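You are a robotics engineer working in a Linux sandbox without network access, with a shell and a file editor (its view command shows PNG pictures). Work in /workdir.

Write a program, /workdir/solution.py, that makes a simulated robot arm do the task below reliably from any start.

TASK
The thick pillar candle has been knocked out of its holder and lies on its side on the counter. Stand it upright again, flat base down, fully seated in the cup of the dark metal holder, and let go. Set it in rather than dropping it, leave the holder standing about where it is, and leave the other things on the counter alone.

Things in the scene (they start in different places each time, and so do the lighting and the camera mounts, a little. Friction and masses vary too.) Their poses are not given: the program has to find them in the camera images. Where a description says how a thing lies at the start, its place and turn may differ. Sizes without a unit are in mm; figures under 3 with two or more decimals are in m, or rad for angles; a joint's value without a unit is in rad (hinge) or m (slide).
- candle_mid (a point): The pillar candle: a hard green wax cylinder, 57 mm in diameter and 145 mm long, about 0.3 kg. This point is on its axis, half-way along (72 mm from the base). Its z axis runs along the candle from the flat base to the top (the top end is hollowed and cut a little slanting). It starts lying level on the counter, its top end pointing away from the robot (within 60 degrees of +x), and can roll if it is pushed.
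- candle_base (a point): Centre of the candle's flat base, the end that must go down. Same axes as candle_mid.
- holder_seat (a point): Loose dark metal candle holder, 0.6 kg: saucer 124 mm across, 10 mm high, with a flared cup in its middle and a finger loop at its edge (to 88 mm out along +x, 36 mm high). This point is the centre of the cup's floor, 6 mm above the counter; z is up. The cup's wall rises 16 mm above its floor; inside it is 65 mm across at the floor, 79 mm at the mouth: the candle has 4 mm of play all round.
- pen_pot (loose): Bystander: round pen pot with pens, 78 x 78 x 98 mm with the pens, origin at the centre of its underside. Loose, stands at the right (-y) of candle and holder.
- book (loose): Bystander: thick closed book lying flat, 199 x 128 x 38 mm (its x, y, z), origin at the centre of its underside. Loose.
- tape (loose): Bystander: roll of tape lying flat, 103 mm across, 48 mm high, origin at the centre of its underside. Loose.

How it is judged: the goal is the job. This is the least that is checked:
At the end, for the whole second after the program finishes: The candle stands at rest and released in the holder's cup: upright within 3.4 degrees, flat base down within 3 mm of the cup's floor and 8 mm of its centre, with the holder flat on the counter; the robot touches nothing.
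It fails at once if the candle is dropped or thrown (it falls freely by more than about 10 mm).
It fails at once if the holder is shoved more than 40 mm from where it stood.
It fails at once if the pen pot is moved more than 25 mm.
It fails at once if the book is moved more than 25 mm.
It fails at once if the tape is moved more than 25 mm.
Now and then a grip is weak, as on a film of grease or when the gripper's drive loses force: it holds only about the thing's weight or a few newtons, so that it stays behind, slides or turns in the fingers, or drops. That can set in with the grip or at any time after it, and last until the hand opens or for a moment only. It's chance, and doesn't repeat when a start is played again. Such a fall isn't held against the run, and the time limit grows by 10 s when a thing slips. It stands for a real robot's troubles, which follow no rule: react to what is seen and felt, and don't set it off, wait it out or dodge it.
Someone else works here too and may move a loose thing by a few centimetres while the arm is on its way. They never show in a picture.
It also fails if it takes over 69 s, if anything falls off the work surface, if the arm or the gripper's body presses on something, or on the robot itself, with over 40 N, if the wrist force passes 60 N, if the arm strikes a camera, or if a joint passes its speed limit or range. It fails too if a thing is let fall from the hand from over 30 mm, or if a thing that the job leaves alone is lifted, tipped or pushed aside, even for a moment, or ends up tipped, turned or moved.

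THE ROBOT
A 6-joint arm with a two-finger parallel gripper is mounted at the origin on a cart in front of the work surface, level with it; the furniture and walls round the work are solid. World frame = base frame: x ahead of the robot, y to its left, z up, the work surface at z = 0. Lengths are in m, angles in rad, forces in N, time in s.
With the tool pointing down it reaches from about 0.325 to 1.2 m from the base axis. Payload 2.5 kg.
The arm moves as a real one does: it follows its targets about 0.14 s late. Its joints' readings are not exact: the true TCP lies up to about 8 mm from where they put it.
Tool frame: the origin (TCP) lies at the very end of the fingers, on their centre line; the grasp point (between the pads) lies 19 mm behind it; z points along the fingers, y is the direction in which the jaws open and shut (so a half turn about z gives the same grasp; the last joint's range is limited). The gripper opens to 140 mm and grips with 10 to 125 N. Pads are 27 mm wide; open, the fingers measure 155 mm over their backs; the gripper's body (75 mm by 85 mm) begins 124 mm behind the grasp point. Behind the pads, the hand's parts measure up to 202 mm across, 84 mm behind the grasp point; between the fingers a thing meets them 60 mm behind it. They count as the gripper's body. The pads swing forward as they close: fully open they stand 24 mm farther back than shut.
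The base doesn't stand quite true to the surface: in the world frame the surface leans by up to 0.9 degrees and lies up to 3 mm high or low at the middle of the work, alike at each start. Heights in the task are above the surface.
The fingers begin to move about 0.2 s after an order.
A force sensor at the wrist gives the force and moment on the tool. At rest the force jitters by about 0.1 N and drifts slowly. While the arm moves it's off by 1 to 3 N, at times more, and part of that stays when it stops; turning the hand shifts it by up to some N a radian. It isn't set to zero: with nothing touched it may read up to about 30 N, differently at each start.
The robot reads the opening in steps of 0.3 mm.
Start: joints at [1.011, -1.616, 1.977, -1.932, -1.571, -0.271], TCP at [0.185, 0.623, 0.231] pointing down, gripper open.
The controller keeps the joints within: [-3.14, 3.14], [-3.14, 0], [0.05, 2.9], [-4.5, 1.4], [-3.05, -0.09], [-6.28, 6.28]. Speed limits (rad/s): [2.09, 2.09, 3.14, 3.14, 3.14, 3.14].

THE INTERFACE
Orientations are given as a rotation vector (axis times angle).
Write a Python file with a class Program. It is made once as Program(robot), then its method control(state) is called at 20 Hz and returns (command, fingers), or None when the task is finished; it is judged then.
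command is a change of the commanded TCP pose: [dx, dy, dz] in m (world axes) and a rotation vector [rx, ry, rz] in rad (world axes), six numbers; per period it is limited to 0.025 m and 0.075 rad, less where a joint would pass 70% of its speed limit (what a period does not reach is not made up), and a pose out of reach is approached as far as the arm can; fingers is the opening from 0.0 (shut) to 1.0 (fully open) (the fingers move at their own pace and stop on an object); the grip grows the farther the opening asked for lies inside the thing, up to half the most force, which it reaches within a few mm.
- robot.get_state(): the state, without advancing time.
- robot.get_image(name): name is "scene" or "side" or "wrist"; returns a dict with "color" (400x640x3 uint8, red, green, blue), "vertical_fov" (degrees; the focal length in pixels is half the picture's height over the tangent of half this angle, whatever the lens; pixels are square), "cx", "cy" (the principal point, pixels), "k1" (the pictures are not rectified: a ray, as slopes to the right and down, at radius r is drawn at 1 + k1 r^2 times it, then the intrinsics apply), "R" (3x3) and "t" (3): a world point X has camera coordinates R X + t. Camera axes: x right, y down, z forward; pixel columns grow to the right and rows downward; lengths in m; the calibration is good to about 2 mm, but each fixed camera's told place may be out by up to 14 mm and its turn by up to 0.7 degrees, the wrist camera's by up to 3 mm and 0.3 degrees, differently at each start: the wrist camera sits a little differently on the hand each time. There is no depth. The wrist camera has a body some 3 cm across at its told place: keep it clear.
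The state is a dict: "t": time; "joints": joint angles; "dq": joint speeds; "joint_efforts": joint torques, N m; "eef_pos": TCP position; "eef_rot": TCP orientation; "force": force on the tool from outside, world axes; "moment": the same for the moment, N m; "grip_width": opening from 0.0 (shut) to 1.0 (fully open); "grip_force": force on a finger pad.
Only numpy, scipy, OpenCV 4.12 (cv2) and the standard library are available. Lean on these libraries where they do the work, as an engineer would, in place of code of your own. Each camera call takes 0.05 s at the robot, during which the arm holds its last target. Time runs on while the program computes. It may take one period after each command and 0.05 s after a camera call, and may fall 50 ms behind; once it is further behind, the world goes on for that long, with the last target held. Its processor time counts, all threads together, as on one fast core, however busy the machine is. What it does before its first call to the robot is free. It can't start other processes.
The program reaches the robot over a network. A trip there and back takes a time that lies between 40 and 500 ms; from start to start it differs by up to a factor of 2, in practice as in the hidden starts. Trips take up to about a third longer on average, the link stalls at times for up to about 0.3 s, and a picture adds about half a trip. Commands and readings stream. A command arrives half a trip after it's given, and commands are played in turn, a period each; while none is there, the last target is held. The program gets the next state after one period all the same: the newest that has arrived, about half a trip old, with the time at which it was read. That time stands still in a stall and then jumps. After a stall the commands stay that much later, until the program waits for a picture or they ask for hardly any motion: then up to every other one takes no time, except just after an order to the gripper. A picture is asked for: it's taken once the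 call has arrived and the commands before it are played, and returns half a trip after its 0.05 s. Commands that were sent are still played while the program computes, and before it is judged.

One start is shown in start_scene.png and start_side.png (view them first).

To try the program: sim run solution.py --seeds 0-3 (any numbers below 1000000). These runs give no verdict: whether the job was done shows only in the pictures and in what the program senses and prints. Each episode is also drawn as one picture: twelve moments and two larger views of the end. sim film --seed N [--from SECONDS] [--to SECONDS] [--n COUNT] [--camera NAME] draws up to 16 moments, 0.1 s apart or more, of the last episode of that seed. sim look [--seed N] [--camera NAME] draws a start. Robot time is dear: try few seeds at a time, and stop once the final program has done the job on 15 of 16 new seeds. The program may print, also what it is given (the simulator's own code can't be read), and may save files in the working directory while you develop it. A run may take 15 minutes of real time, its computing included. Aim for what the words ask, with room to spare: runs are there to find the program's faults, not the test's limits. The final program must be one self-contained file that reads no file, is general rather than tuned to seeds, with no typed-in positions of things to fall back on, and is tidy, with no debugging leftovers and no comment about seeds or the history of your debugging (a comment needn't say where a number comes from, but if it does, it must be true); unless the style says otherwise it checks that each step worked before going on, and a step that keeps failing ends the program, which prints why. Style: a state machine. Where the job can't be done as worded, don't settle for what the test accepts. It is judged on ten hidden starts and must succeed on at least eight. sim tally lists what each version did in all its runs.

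```bash
cd /workdir; ls -la; sim --help; nproc; python3 -c "import cv2,scipy,numpy;print(cv2.__version__,scipy.__version__,numpy.__version__)"
```

View /workdir/start_scene.png

View /workdir/start_side.png

```text
total 656
drwxr-xr-x  3 agent agent   4096 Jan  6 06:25 .
drwxr-xr-x 23 root  root    4096 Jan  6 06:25 ..
drwxr-xr-x  2 agent agent   4096 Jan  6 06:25 pics
-rw-r--r--  1 agent agent 283184 Jan  1  1970 start_scene.png
-rw-r--r--  1 agent agent 372353 Jan  1  1970 start_side.png
usage: sim [-h] {run,look,film,tally} ...

positional arguments:
  {run,look,film,tally}

options:
  -h, --help            show this help message and exit
4
4.12.0 1.16.1 2.3.5
```

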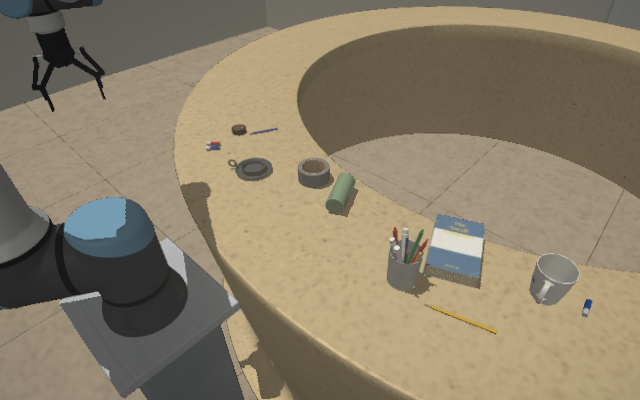

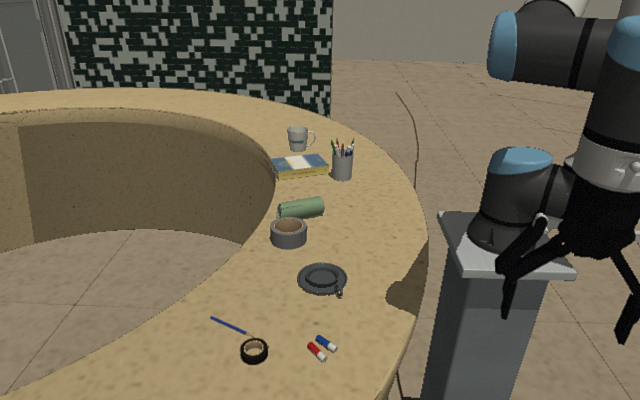

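```bash
cd /workdir; sim run --help; sim look --help; sim film --help; sim tally; ls pics; for s in 1 2 3 4 5 6; do sim look --seed $s; done; ls pics
```

```text
usage: sim run [-h] [--seeds SEEDS] [--film] program

positional arguments:
  program

options:
  -h, --help     show this help message and exit
  --seeds SEEDS
  --film
usage: sim look [-h] [--seed SEED] [--camera CAMERA]

options:
  -h, --help       show this help message and exit
  --seed SEED
  --camera CAMERA
usage: sim film [-h] [--seed SEED] [--from START] [--to STOP] [--n N]
                [--camera CAMERA]

options:
  -h, --help       show this help message and exit
  --seed SEED
  --from START
  --to STOP
  --n N
  --camera CAMERA
no runs yet
picture: /workdir/pics/look_1.png
picture: /workdir/pics/look_2.png
picture: /workdir/pics/look_3.png
picture: /workdir/pics/look_4.png
picture: /workdir/pics/look_5.png
picture: /workdir/pics/look_6.png
look_1.png
look_2.png
look_3.png
look_4.png
look_5.png
look_6.png
```

```bash
cd /workdir; for s in 7 8 9 10 11 12; do sim look --seed $s; done; python3 -c "
import cv2,numpy as np
ims=[cv2.imread(f'pics/look_{i}.png') for i in range(1,13)]
print(ims[0].shape)
ims=[cv2.resize(i,(640,int(640*i.shape[0]/i.shape[1])),interpolation=cv2.INTER_AREA) for i in ims]
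cv2.imwrite('m.png',np.vstack([np.hstack(ims[i:i+3]) for i in range(0,12,3)]))"
```

View /workdir/m.png

```text
picture: /workdir/pics/look_7.png
picture: /workdir/pics/look_8.png
picture: /workdir/pics/look_9.png
picture: /workdir/pics/look_10.png
picture: /workdir/pics/look_11.png
picture: /workdir/pics/look_12.png
(400, 640, 3)
```

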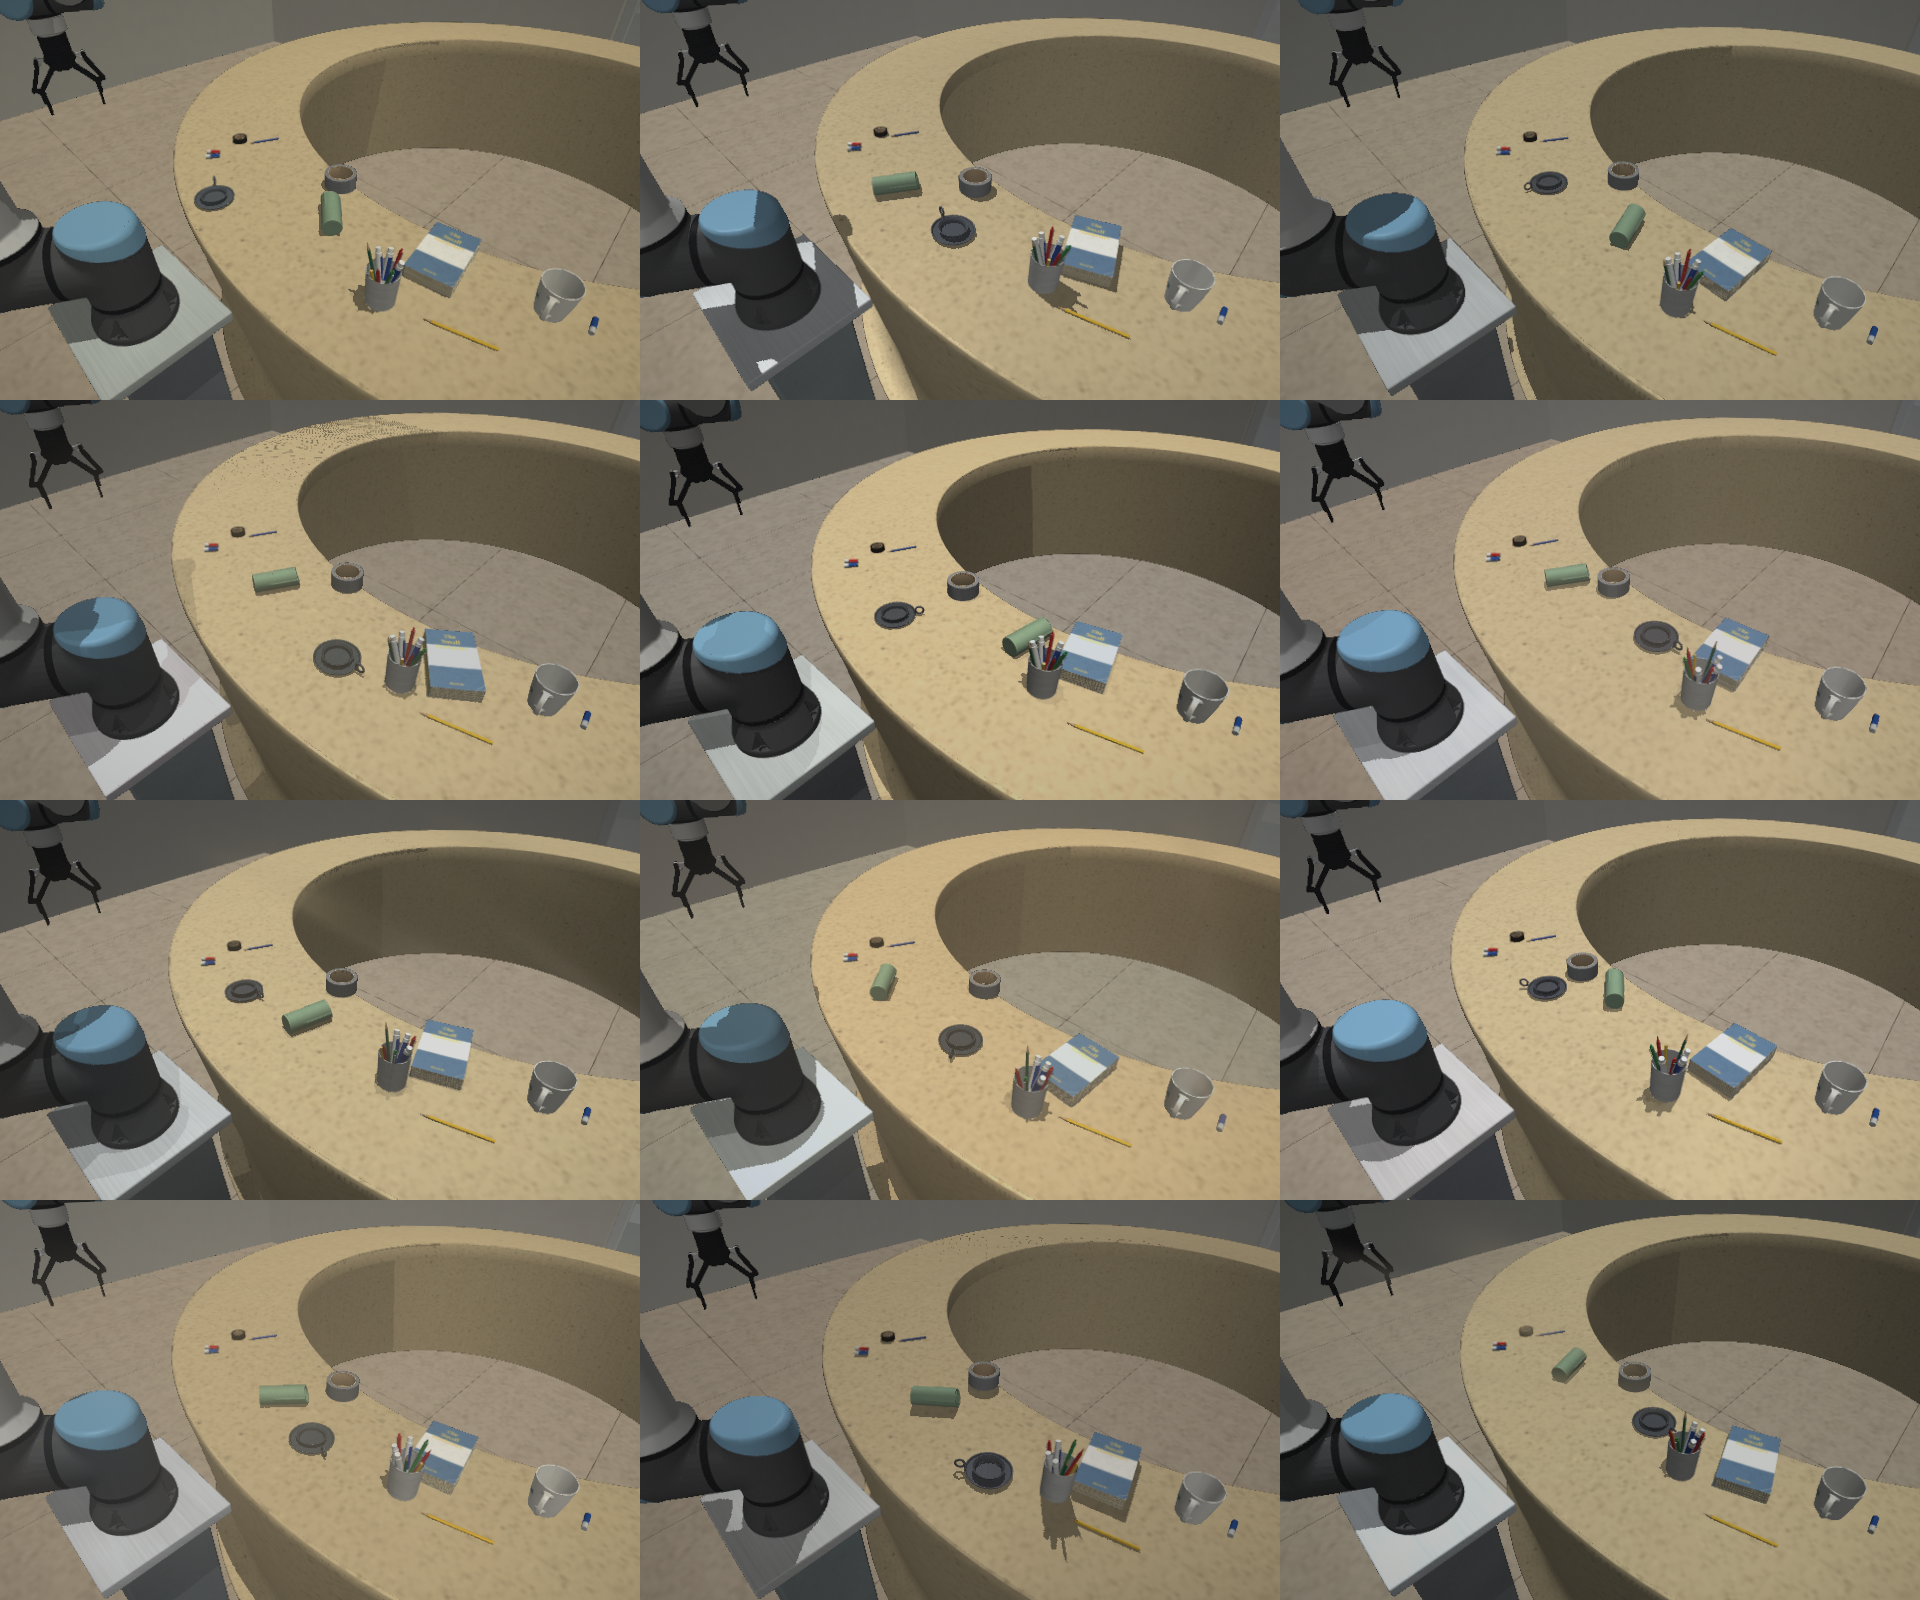

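```bash
cd /workdir; mkdir -p data; cat > probe.py <<'E'
import numpy as np, pickle, time, cv2
from scipy.spatial.transform import Rotation as Ro
class Program:
    def __init__(s, robot):
        s.r=robot; s.g=s.run(); s.log=[]; s.ims=[]
    def control(s, st):
        s.st=st; s.log.append(st)
        try: return next(s.g)
        except StopIteration:
            pickle.dump((s.log,s.ims),open(f'data/probe_{int(time.time()*1000)}.pkl','wb')); return None
    def snap(s,n):
        t=s.r.get_state()['t']; im=s.r.get_image(n); st=s.r.get_state(); s.ims.append((n,im,st)); print(n,t,st['t'],s.p,st['eef_pos'])
    def go(s,p,R,f=1.):
        d=np.array(p)-s.p; w=(R*s.R.inv()).as_rotvec()
        n=int(max(np.linalg.norm(d)/.015,np.linalg.norm(w)/.04,6)*1.5)
        u=np.linspace(0,1,n+1); u=u*u*(3-2*u)
        for k in np.diff(u): yield np.r_[d*k,w*k],f
        s.p=np.array(p); s.R=R
        for k in range(10): yield np.zeros(6),f
    def run(s):
        print(s.st)
        s.p=np.array(s.st['eef_pos']); s.R=Ro.from_rotvec(s.st['eef_rot']); R0=s.R
        print(s.R.as_matrix())
        for n in ('scene','side','wrist'): s.snap(n)
        for n,im,st in s.ims: print(n,{k:v for k,v in im.items() if k!='color'}, -np.array(im['R']).T@im['t'])
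        im=s.ims[-1][1]; print('cam in tool',s.R.inv().apply(-np.array(im['R']).T@im['t']-s.p), s.R.as_matrix().T@np.array(im['R']).T)
        for y in (.25,0,-.2):
            yield from s.go([.5,y,.3],R0)
            s.snap('wrist')
        s.snap('scene'); s.snap('side')
        for f in (.7,.5,.4,.2,0):
            for k in range(20): yield np.zeros(6),f
            s.snap('wrist'); print(s.st['grip_width'])
E
sim run probe.py --seeds 0
```

```text
seed 0: ran (15.44 s)
  peaks (forces smoothed over 0.04 s; joint_speed as a share of its limit): {'wrist_N': 1.33, 'joint_speed': 0.29}
  printed:
    {'t': 0.0, 'joints': array([ 1.01099739, -1.61630125,  1.97740484, -1.93189917, -1.57079908,
           -0.27100668]), 'dq': array([ 3.88340866e-04, -1.45505163e-05, -1.10714300e-03, -1.48432142e-04,
           -8.45496654e-04, -3.91262480e-04]), 'joint_efforts': array([-3.36407628e-01, -3.98922865e+01, -4.45317631e+01, -4.32057217e+00,
           -2.54539701e-02,  2.68259453e-02]), 'eef_pos': array([0.18512957, 0.62309018, 0.23121113]), 'eef_rot': array([2.51797464e+00, 1.87866716e+00, 4.86041339e-07]), 'force': array([  3.45863899,   6.35586844, -10.62747562]), 'moment': array([ 0.16269377, -0.20727327, -0.070202  ]), 'grip_force': 0.0, 'grip_width': 0.9999428571428571}
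    [[ 2.84794705e-01  9.58588533e-01  1.94437229e-06]
     [ 9.58588533e-01 -2.84794705e-01 -2.08860704e-06]
     [-1.44836782e-06  2.45867721e-06 -1.00000000e+00]]
    scene 0.0 0.1583 [0.18512957 0.62309018 0.23121113] [0.18513076 0.6230935  0.23121503]
    side 0.1583 0.3833 [0.18512957 0.62309018 0.23121113] [0.18513168 0.6230928  0.23121458]
    wrist 0.3833 0.6 [0.18512957 0.62309018 0.23121113] [0.18512993 0.62309141 0.23120988]
    scene {'vertical_fov': 53.237597422201056, 'cx': 323.487268343252, 'cy': 203.6396767688085, 'k1': -0.05701820572466436, 'R': array([[ 0.6853466 , -0.72707887, -0.04069833],
           [-0.47012857, -0.39907982, -0.78721943],
           [ 0.55612873,  0.55865161, -0.61532855]]), 't': array([-0.41660245,  0.23753162,  0.92409088])} [-0.11672601 -0.72435362  0.73865398]
    side {'vertical_fov': 49.88413425667551, 'cx': 318.4526705959083, 'cy': 201.67312488388185, 'k1': -0.031150434178039487, 'R': array([[-0.99968736, -0.02497155,  0.00126286],
           [-0.01231603,  0.4478357 , -0.89403104],
           [ 0.02175978, -0.89376709, -0.44800324]]), 't': array([0.50671095, 0.0891294 , 1.25181826])} [0.48041097 1.09157198 0.63986319]
    wrist {'vertical_fov': 61.01998149545241, 'cx': 319.8704297212705, 'cy': 201.44125229388015, 'k1': -0.055649517221185434, 'R': array([[ 0.95849547, -0.28510558, -0.00111112],
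           [-0.27784725, -0.93495343,  0.22059689],
           [-0.06393225, -0.2111324 , -0.97536443]]), 't': array([-0.02042815,  0.60494456,  0.60348337])} [0.22624453 0.68718571 0.45514462]
    cam in tool [ 0.07315023  0.02115881 -0.22393354] [[-3.24507022e-04 -9.75365382e-01 -2.20595254e-01]
     [ 9.99999327e-01 -7.08626522e-05 -1.15773037e-03]
     [ 1.11357816e-03 -2.20595482e-01  9.75364749e-01]]
    wrist 3.5583 3.7833 [0.5  0.25 0.3 ] [0.49999734 0.25000136 0.29999879]
    wrist 5.525 5.75 [0.5 0.  0.3] [5.00001279e-01 2.68281076e-06 3.00002070e-01]
    wrist 7.25 7.475 [ 0.5 -0.2  0.3] [ 0.50000257 -0.19999471  0.29999927]
    scene 7.475 7.6917 [ 0.5 -0.2  0.3] [ 0.50000087 -0.19999769  0.30000026]
    side 7.6917 7.9167 [ 0.5 -0.2  0.3] [ 0.50000062 -0.19999581  0.30000056]
    wrist 8.9083 9.1417 [ 0.5 -0.2  0.3] [ 0.49999836 -0.19999636  0.29999873]
    0.6995214285714284
    wrist 10.1333 10.3917 [ 0.5 -0.2  0.3] [ 0.49999971 -0.19999499  0.29999945]
    0.49997142857142857
    wrist 11.3917 11.6167 [ 0.5 -0.2  0.3] [ 0.50000205 -0.19999709  0.30000491]
    0.3990999999999999
    wrist 12.625 12.85 [ 0.5 -0.2  0.3] [ 0.50000188 -0.19999253  0.30000041]
    0.19954999999999995
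    wrist 13.85 14.0833 [ 0.5 -0.2  0.3] [ 0.49999915 -0.19999405  0.30000123]
    0.0
seed 0 drawn, picture: /workdir/pics/film_1_0.png
1 run
```

```bash
cd /workdir; cat > mont.py <<'E'
import cv2,numpy as np
def mont(ims,fn,c=3,s=1):
    ims=[cv2.resize(np.ascontiguousarray(i),None,fx=s,fy=s,interpolation=cv2.INTER_CUBIC) for i in ims]
    while len(ims)%c: ims.append(ims[0]*0)
    cv2.imwrite(fn,np.vstack([np.hstack(ims[i:i+c]) for i in range(0,len(ims),c)])[...,::-1])
E
python3 -c "
import pickle,glob;from mont import *
log,ims=pickle.load(open(sorted(glob.glob('data/probe*'))[-1],'rb'))
mont([i[1]['color'] for i in ims[1:]],'m.png')"
```

View /workdir/m.png

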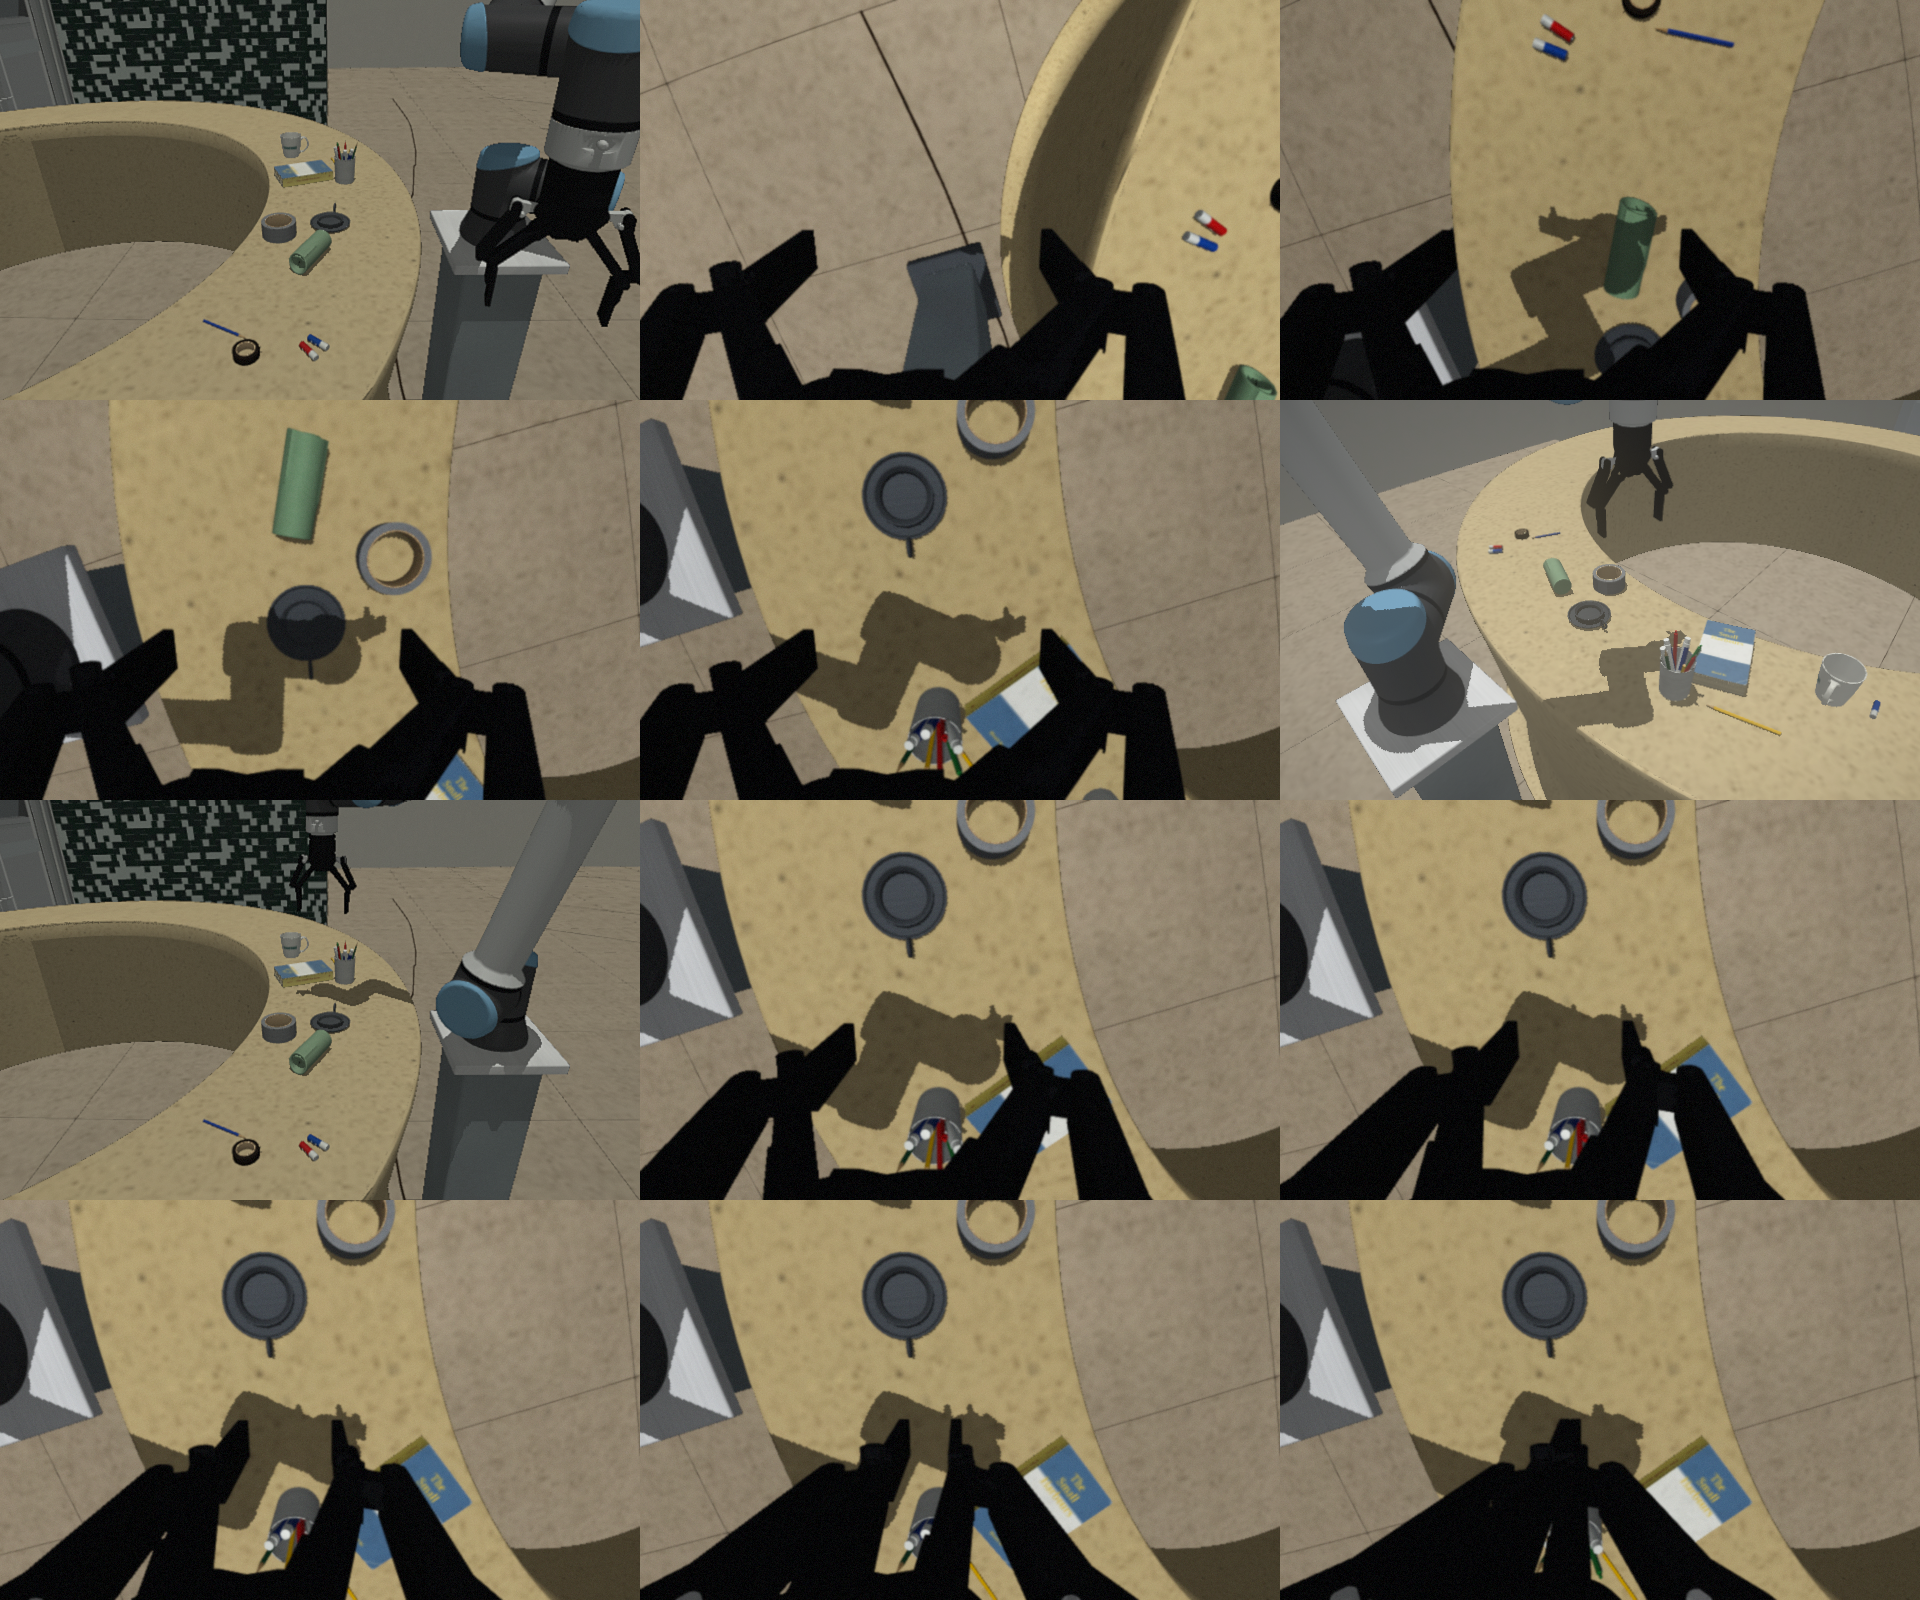

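```bash
cd /workdir; cat > kin.py <<'E'
import pickle,glob,numpy as np
from scipy.spatial.transform import Rotation as Ro
from scipy.optimize import least_squares
np.set_printoptions(precision=5,suppress=True,linewidth=150)
log,ims=pickle.load(open(sorted(glob.glob('data/probe*'))[-1],'rb'))
def fk(q,d,a):
    T=np.diag([-1.,-1,1,1]); al=[np.pi/2,0,0,np.pi/2,-np.pi/2,0]
    for i in range(6):
        c,s,ca,sa=np.cos(q[i]),np.sin(q[i]),np.cos(al[i]),np.sin(al[i])
        T=T@np.array([[c,-s*ca,s*sa,a[i]*c],[s,c*ca,-c*sa,a[i]*s],[0,sa,ca,d[i]],[0,0,0,1]])
    return T
d=[.1807,0,0,.17415,.11985,.11655];a=[0,-.6127,-.57155,0,0,0]
for st in log[::30]:
    T=fk(st['joints'],d,a); print(st['joints'],T[:3,:3].T@(st['eef_pos']-T[:3,3]),Ro.from_matrix(T[:3,:3].T@Ro.from_rotvec(st['eef_rot']).as_matrix()).as_rotvec(),st['force'])
for n,im,st in ims:
    if n=='wrist':
        R=Ro.from_rotvec(st['eef_rot']).as_matrix(); print(R.T@(-im['R'].T@im['t']-st['eef_pos']),Ro.from_matrix(im['R']@R).as_rotvec())
print(np.round([s['t'] for s in log[:40]],3))
E
python3 kin.py; for s in $(seq 13 36); do sim look --seed $s >/dev/null; done; python3 -c "
import cv2;from mont import *
mont([cv2.imread(f'pics/look_{i}.png')[110:330,170:500,::-1] for i in range(13,37)],'m.png',4,1.4)"
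```

View /workdir/m.png

```text
[ 1.011   -1.6163   1.9774  -1.9319  -1.5708  -0.27101] [0.00004 0.0004  0.24307] [-0.      0.     -1.5708] [  3.45864   6.35587 -10.62748]
[ 0.57564 -1.80932  2.07469 -1.83625 -1.5708  -0.70641] [-0.00018  0.00044  0.24313] [-0.     -0.     -1.5708] [ 2.87864  6.56636 -9.72385]
[ 0.14713 -1.81457  2.01818 -1.77441 -1.5708  -1.13487] [-0.00035  0.00033  0.24316] [-0.      0.     -1.5708] [  2.70953   6.57087 -10.7797 ]
[-0.35402 -1.92786  2.0949  -1.7378  -1.57081 -1.63569] [-0.00051  0.00012  0.24319] [-0.      0.     -1.5708] [  3.4263    6.41177 -11.46749]
[-0.70813 -1.85373  2.04624 -1.7632  -1.57082 -1.98978] [-0.00049 -0.00006  0.24317] [-0.      0.     -1.5708] [  3.24246   5.70785 -10.742  ]
[-0.70952 -1.85318  2.0458  -1.76341 -1.57079 -1.99152] [-0.00049 -0.00006  0.24317] [ 0.     -0.     -1.5708] [  3.27219   6.66129 -10.54014]
[-0.70952 -1.85318  2.0458  -1.76342 -1.57079 -1.99152] [-0.00049 -0.00006  0.24317] [-0.     -0.     -1.5708] [  3.2827    6.59423 -10.59193]
[-0.70952 -1.85318  2.0458  -1.76342 -1.57079 -1.99152] [-0.00049 -0.00006  0.24317] [ 0.     -0.     -1.5708] [  3.30975   6.50946 -10.64912]
[ 0.07315  0.02116 -0.22393] [ 0.17373  0.17553 -1.56392]
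[ 0.07315  0.02116 -0.22393] [ 0.17374  0.17553 -1.56393]
[ 0.07315  0.02116 -0.22393] [ 0.17373  0.17554 -1.56394]
[ 0.07315  0.02116 -0.22393] [ 0.17374  0.17554 -1.56394]
[ 0.07315  0.02116 -0.22393] [ 0.17374  0.17553 -1.56392]
[ 0.07315  0.02116 -0.22393] [ 0.17374  0.17553 -1.56393]
[ 0.07315  0.02116 -0.22393] [ 0.17372  0.17554 -1.56393]
[ 0.07314  0.02116 -0.22393] [ 0.17374  0.17554 -1.56393]
[ 0.07315  0.02116 -0.22393] [ 0.17374  0.17554 -1.56393]
[0.    0.658 0.708 0.75  0.8   0.858 0.908 0.95  1.    1.05  1.108 1.15  1.2   1.258 1.308 1.358 1.408 1.458 1.5   1.558 1.6   1.65  1.7   1.75
 1.8   1.858 1.908 1.95  2.    2.058 2.1   2.158 2.2   2.25  2.308 2.35  2.408 2.45  2.508 2.558]
```

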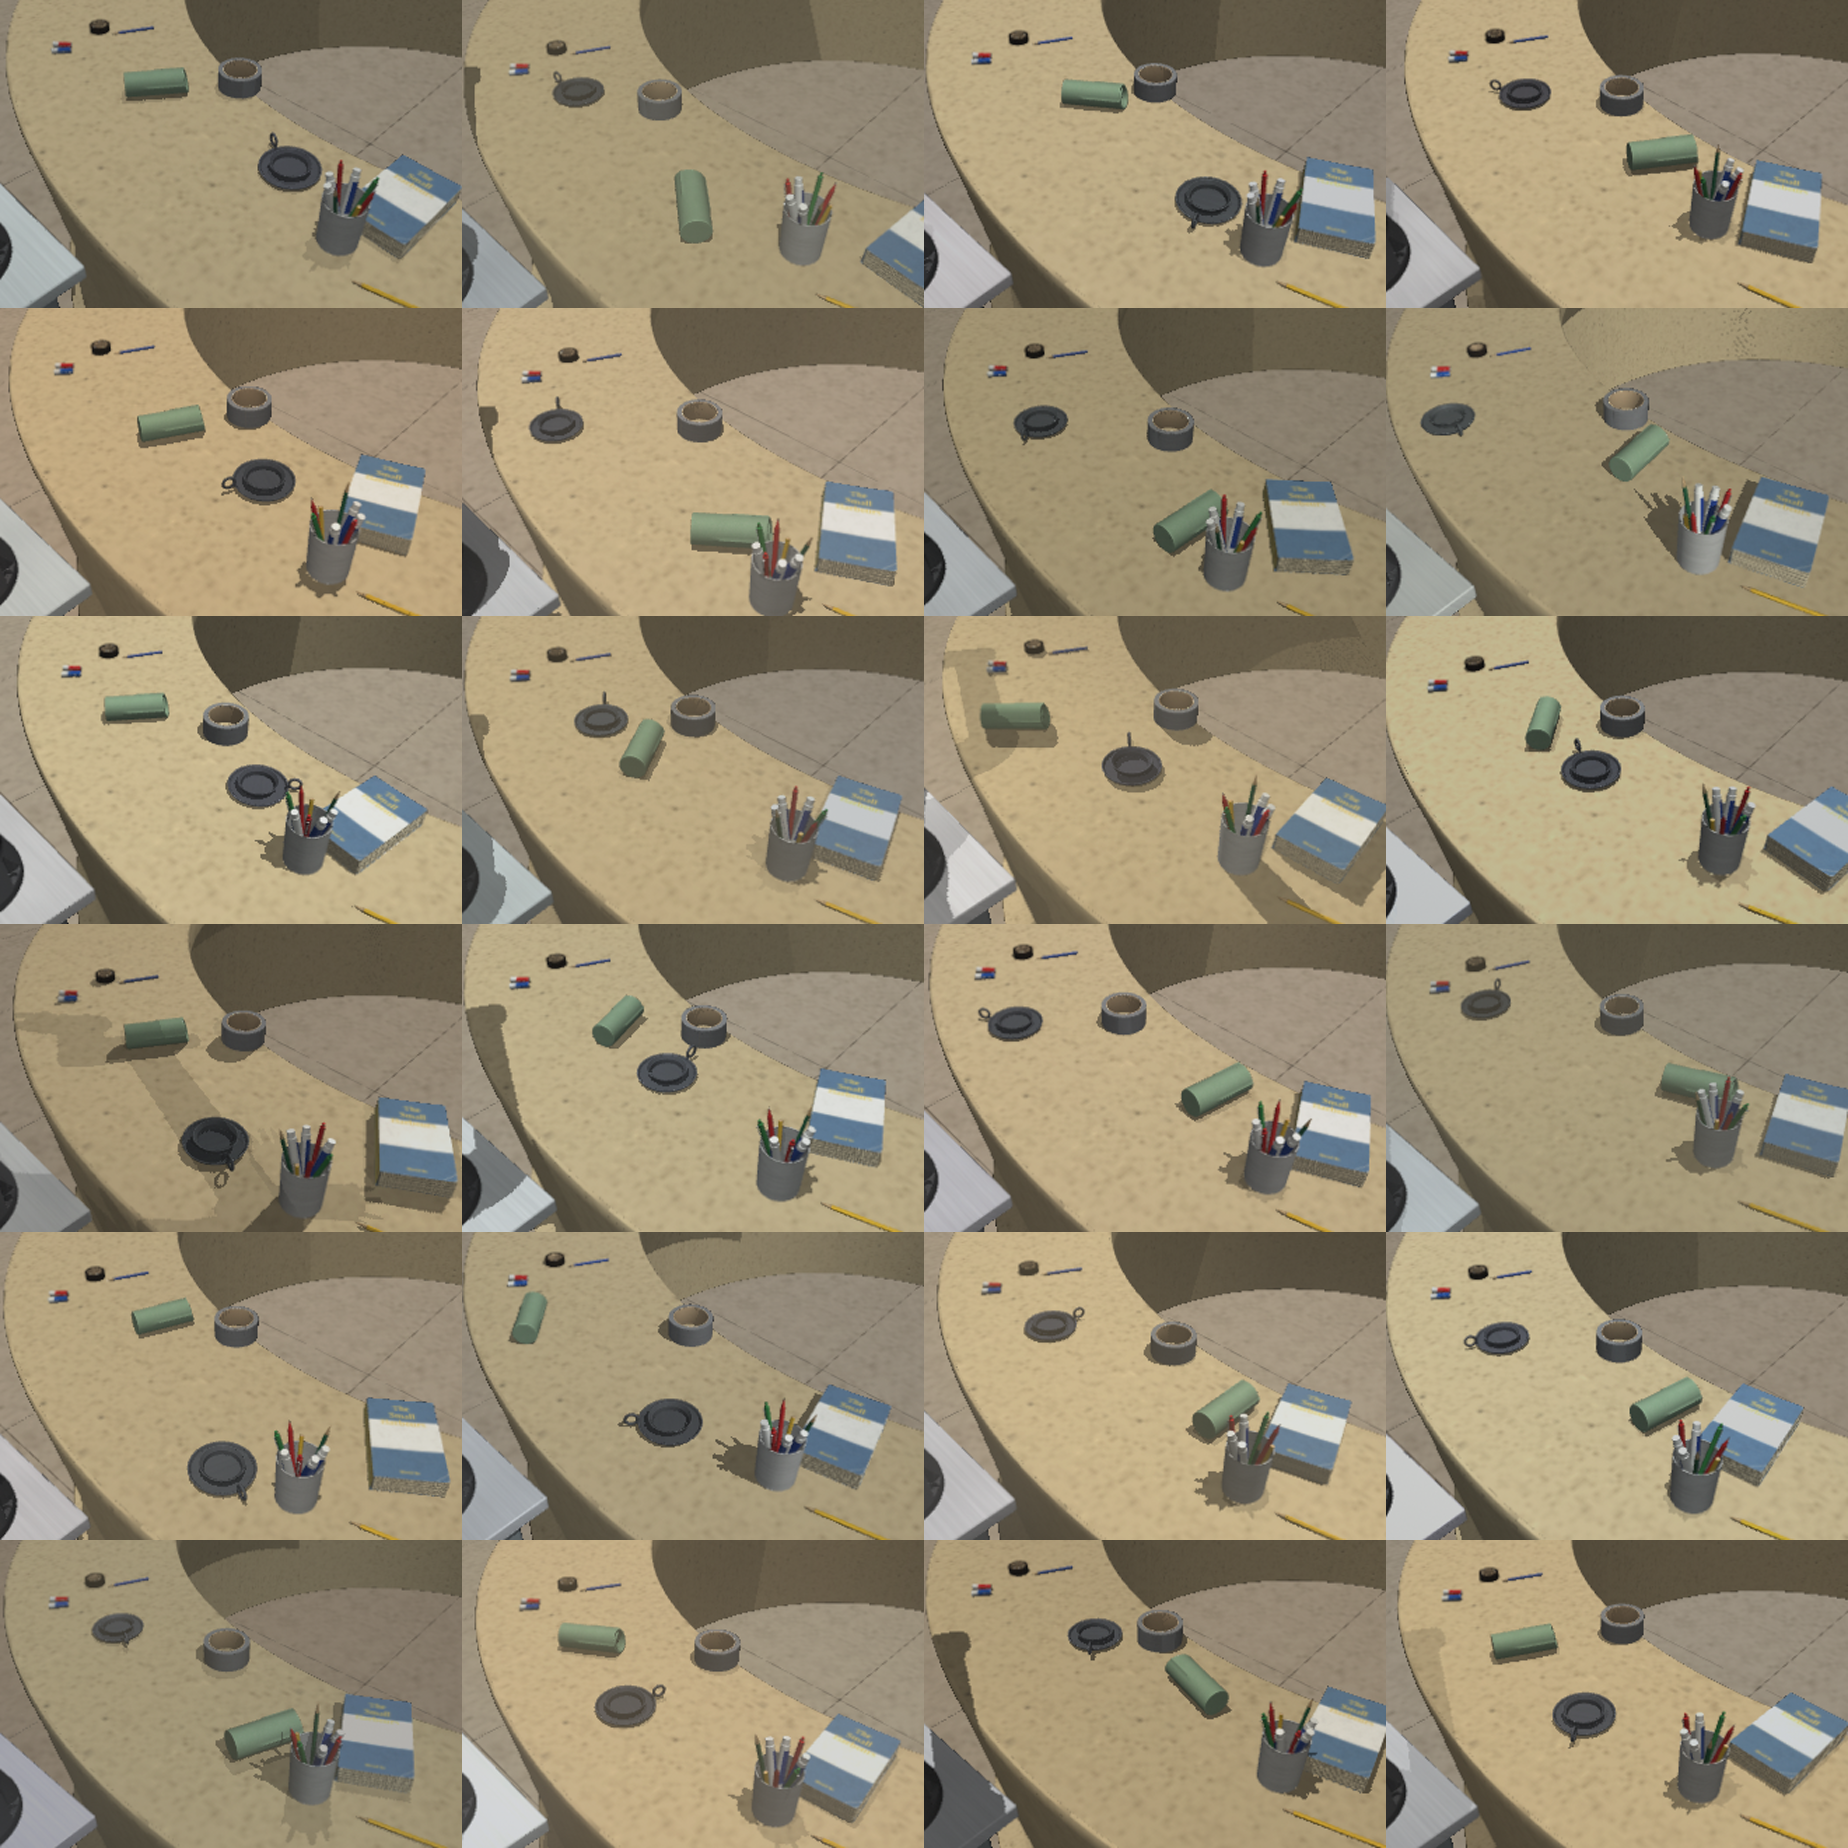

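```bash
cd /workdir; python3 - <<'E'
s=open('probe.py').read()
s=s[:s.index('    def run(s)')]+'''    def run(s):
        s.p=np.array(s.st['eef_pos']); s.R=Ro.from_rotvec(s.st['eef_rot']); R0=s.R
        D=Ro.from_matrix(np.diag([-1.,1,-1]))
        yield from s.go([.61,.05,.38],D)
        for n in ('wrist','scene','side'): s.snap(n)
        print(s.st['joints'])
        yield from s.go([.55,.15,.22],Ro.from_rotvec([0,.5,0])*D)
        s.snap('wrist')
        yield from s.go([.55,-.05,.22],Ro.from_rotvec([0,.5,0])*D)
        s.snap('wrist')
'''
open('probe2.py','w').write(s.replace('data/probe_','data/sv_').replace("print(n,t,st['t'],s.p,st['eef_pos'])","print(n,st['t']-t)"))
E
sim run probe2.py --seeds 18,20,25,35 || true;  python3 -c "
import pickle,glob;from mont import *
o=[]
for f in sorted(glob.glob('data/sv*')):
  log,ims=pickle.load(open(f,'rb')); o+=[i[1]['color'] for i in ims if i[0]=='wrist']
mont(o,'m.png')"
```

View /workdir/m.png

```text
seed 18: ran (9.72 s)
  peaks (forces smoothed over 0.04 s; joint_speed as a share of its limit): {'wrist_N': 2.8, 'joint_speed': 0.43}
  printed:
    wrist 0.26670000000000016
    scene 0.26670000000000016
    side 0.2666000000000004
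    [-0.20607008 -1.73899082  1.81795973 -1.64975083 -1.57080662 -3.346349  ]
    wrist 0.2917000000000005
    wrist 0.27500000000000036
seed 20: ran (10.06 s)
  peaks (forces smoothed over 0.04 s; joint_speed as a share of its limit): {'wrist_N': 1.83, 'joint_speed': 0.43}; upsets: ['candle was moved 26 mm at 7.7 s']
  printed:
    wrist 0.3583999999999996
    scene 0.3250000000000002
    side 0.3333000000000004
    [-0.20644491 -1.73870594  1.8175704  -1.64964525 -1.57079456 -3.34783788]
    wrist 0.3333000000000004
    wrist 0.3584000000000014
seed 25: ran (9.47 s)
  peaks (forces smoothed over 0.04 s; joint_speed as a share of its limit): {'wrist_N': 1.82, 'joint_speed': 0.43}
  printed:
    wrist 0.23330000000000073
    scene 0.20829999999999949
    side 0.21670000000000034
    [-0.20647701 -1.73868844  1.81752796 -1.64962099 -1.57079238 -3.34799909]
    wrist 0.2334000000000005
    wrist 0.2333999999999996
seed 35: ran (10.07 s)
  peaks (forces smoothed over 0.04 s; joint_speed as a share of its limit): {'wrist_N': 1.82, 'joint_speed': 0.43}; upsets: ['candle was moved 22 mm at 8.0 s']
  printed:
    wrist 0.34169999999999945
    scene 0.3333000000000004
    side 0.34170000000000034
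    [-0.20645569 -1.73871521  1.8175761  -1.64963631 -1.57079336 -3.34785313]
    wrist 0.35830000000000073
    wrist 0.3417000000000012
seed 18 drawn, picture: /workdir/pics/film_5_18.png
seed 20 drawn, picture: /workdir/pics/film_5_20.png
seed 25 drawn, picture: /workdir/pics/film_5_25.png
seed 35 drawn, picture: /workdir/pics/film_5_35.png
4 run
```

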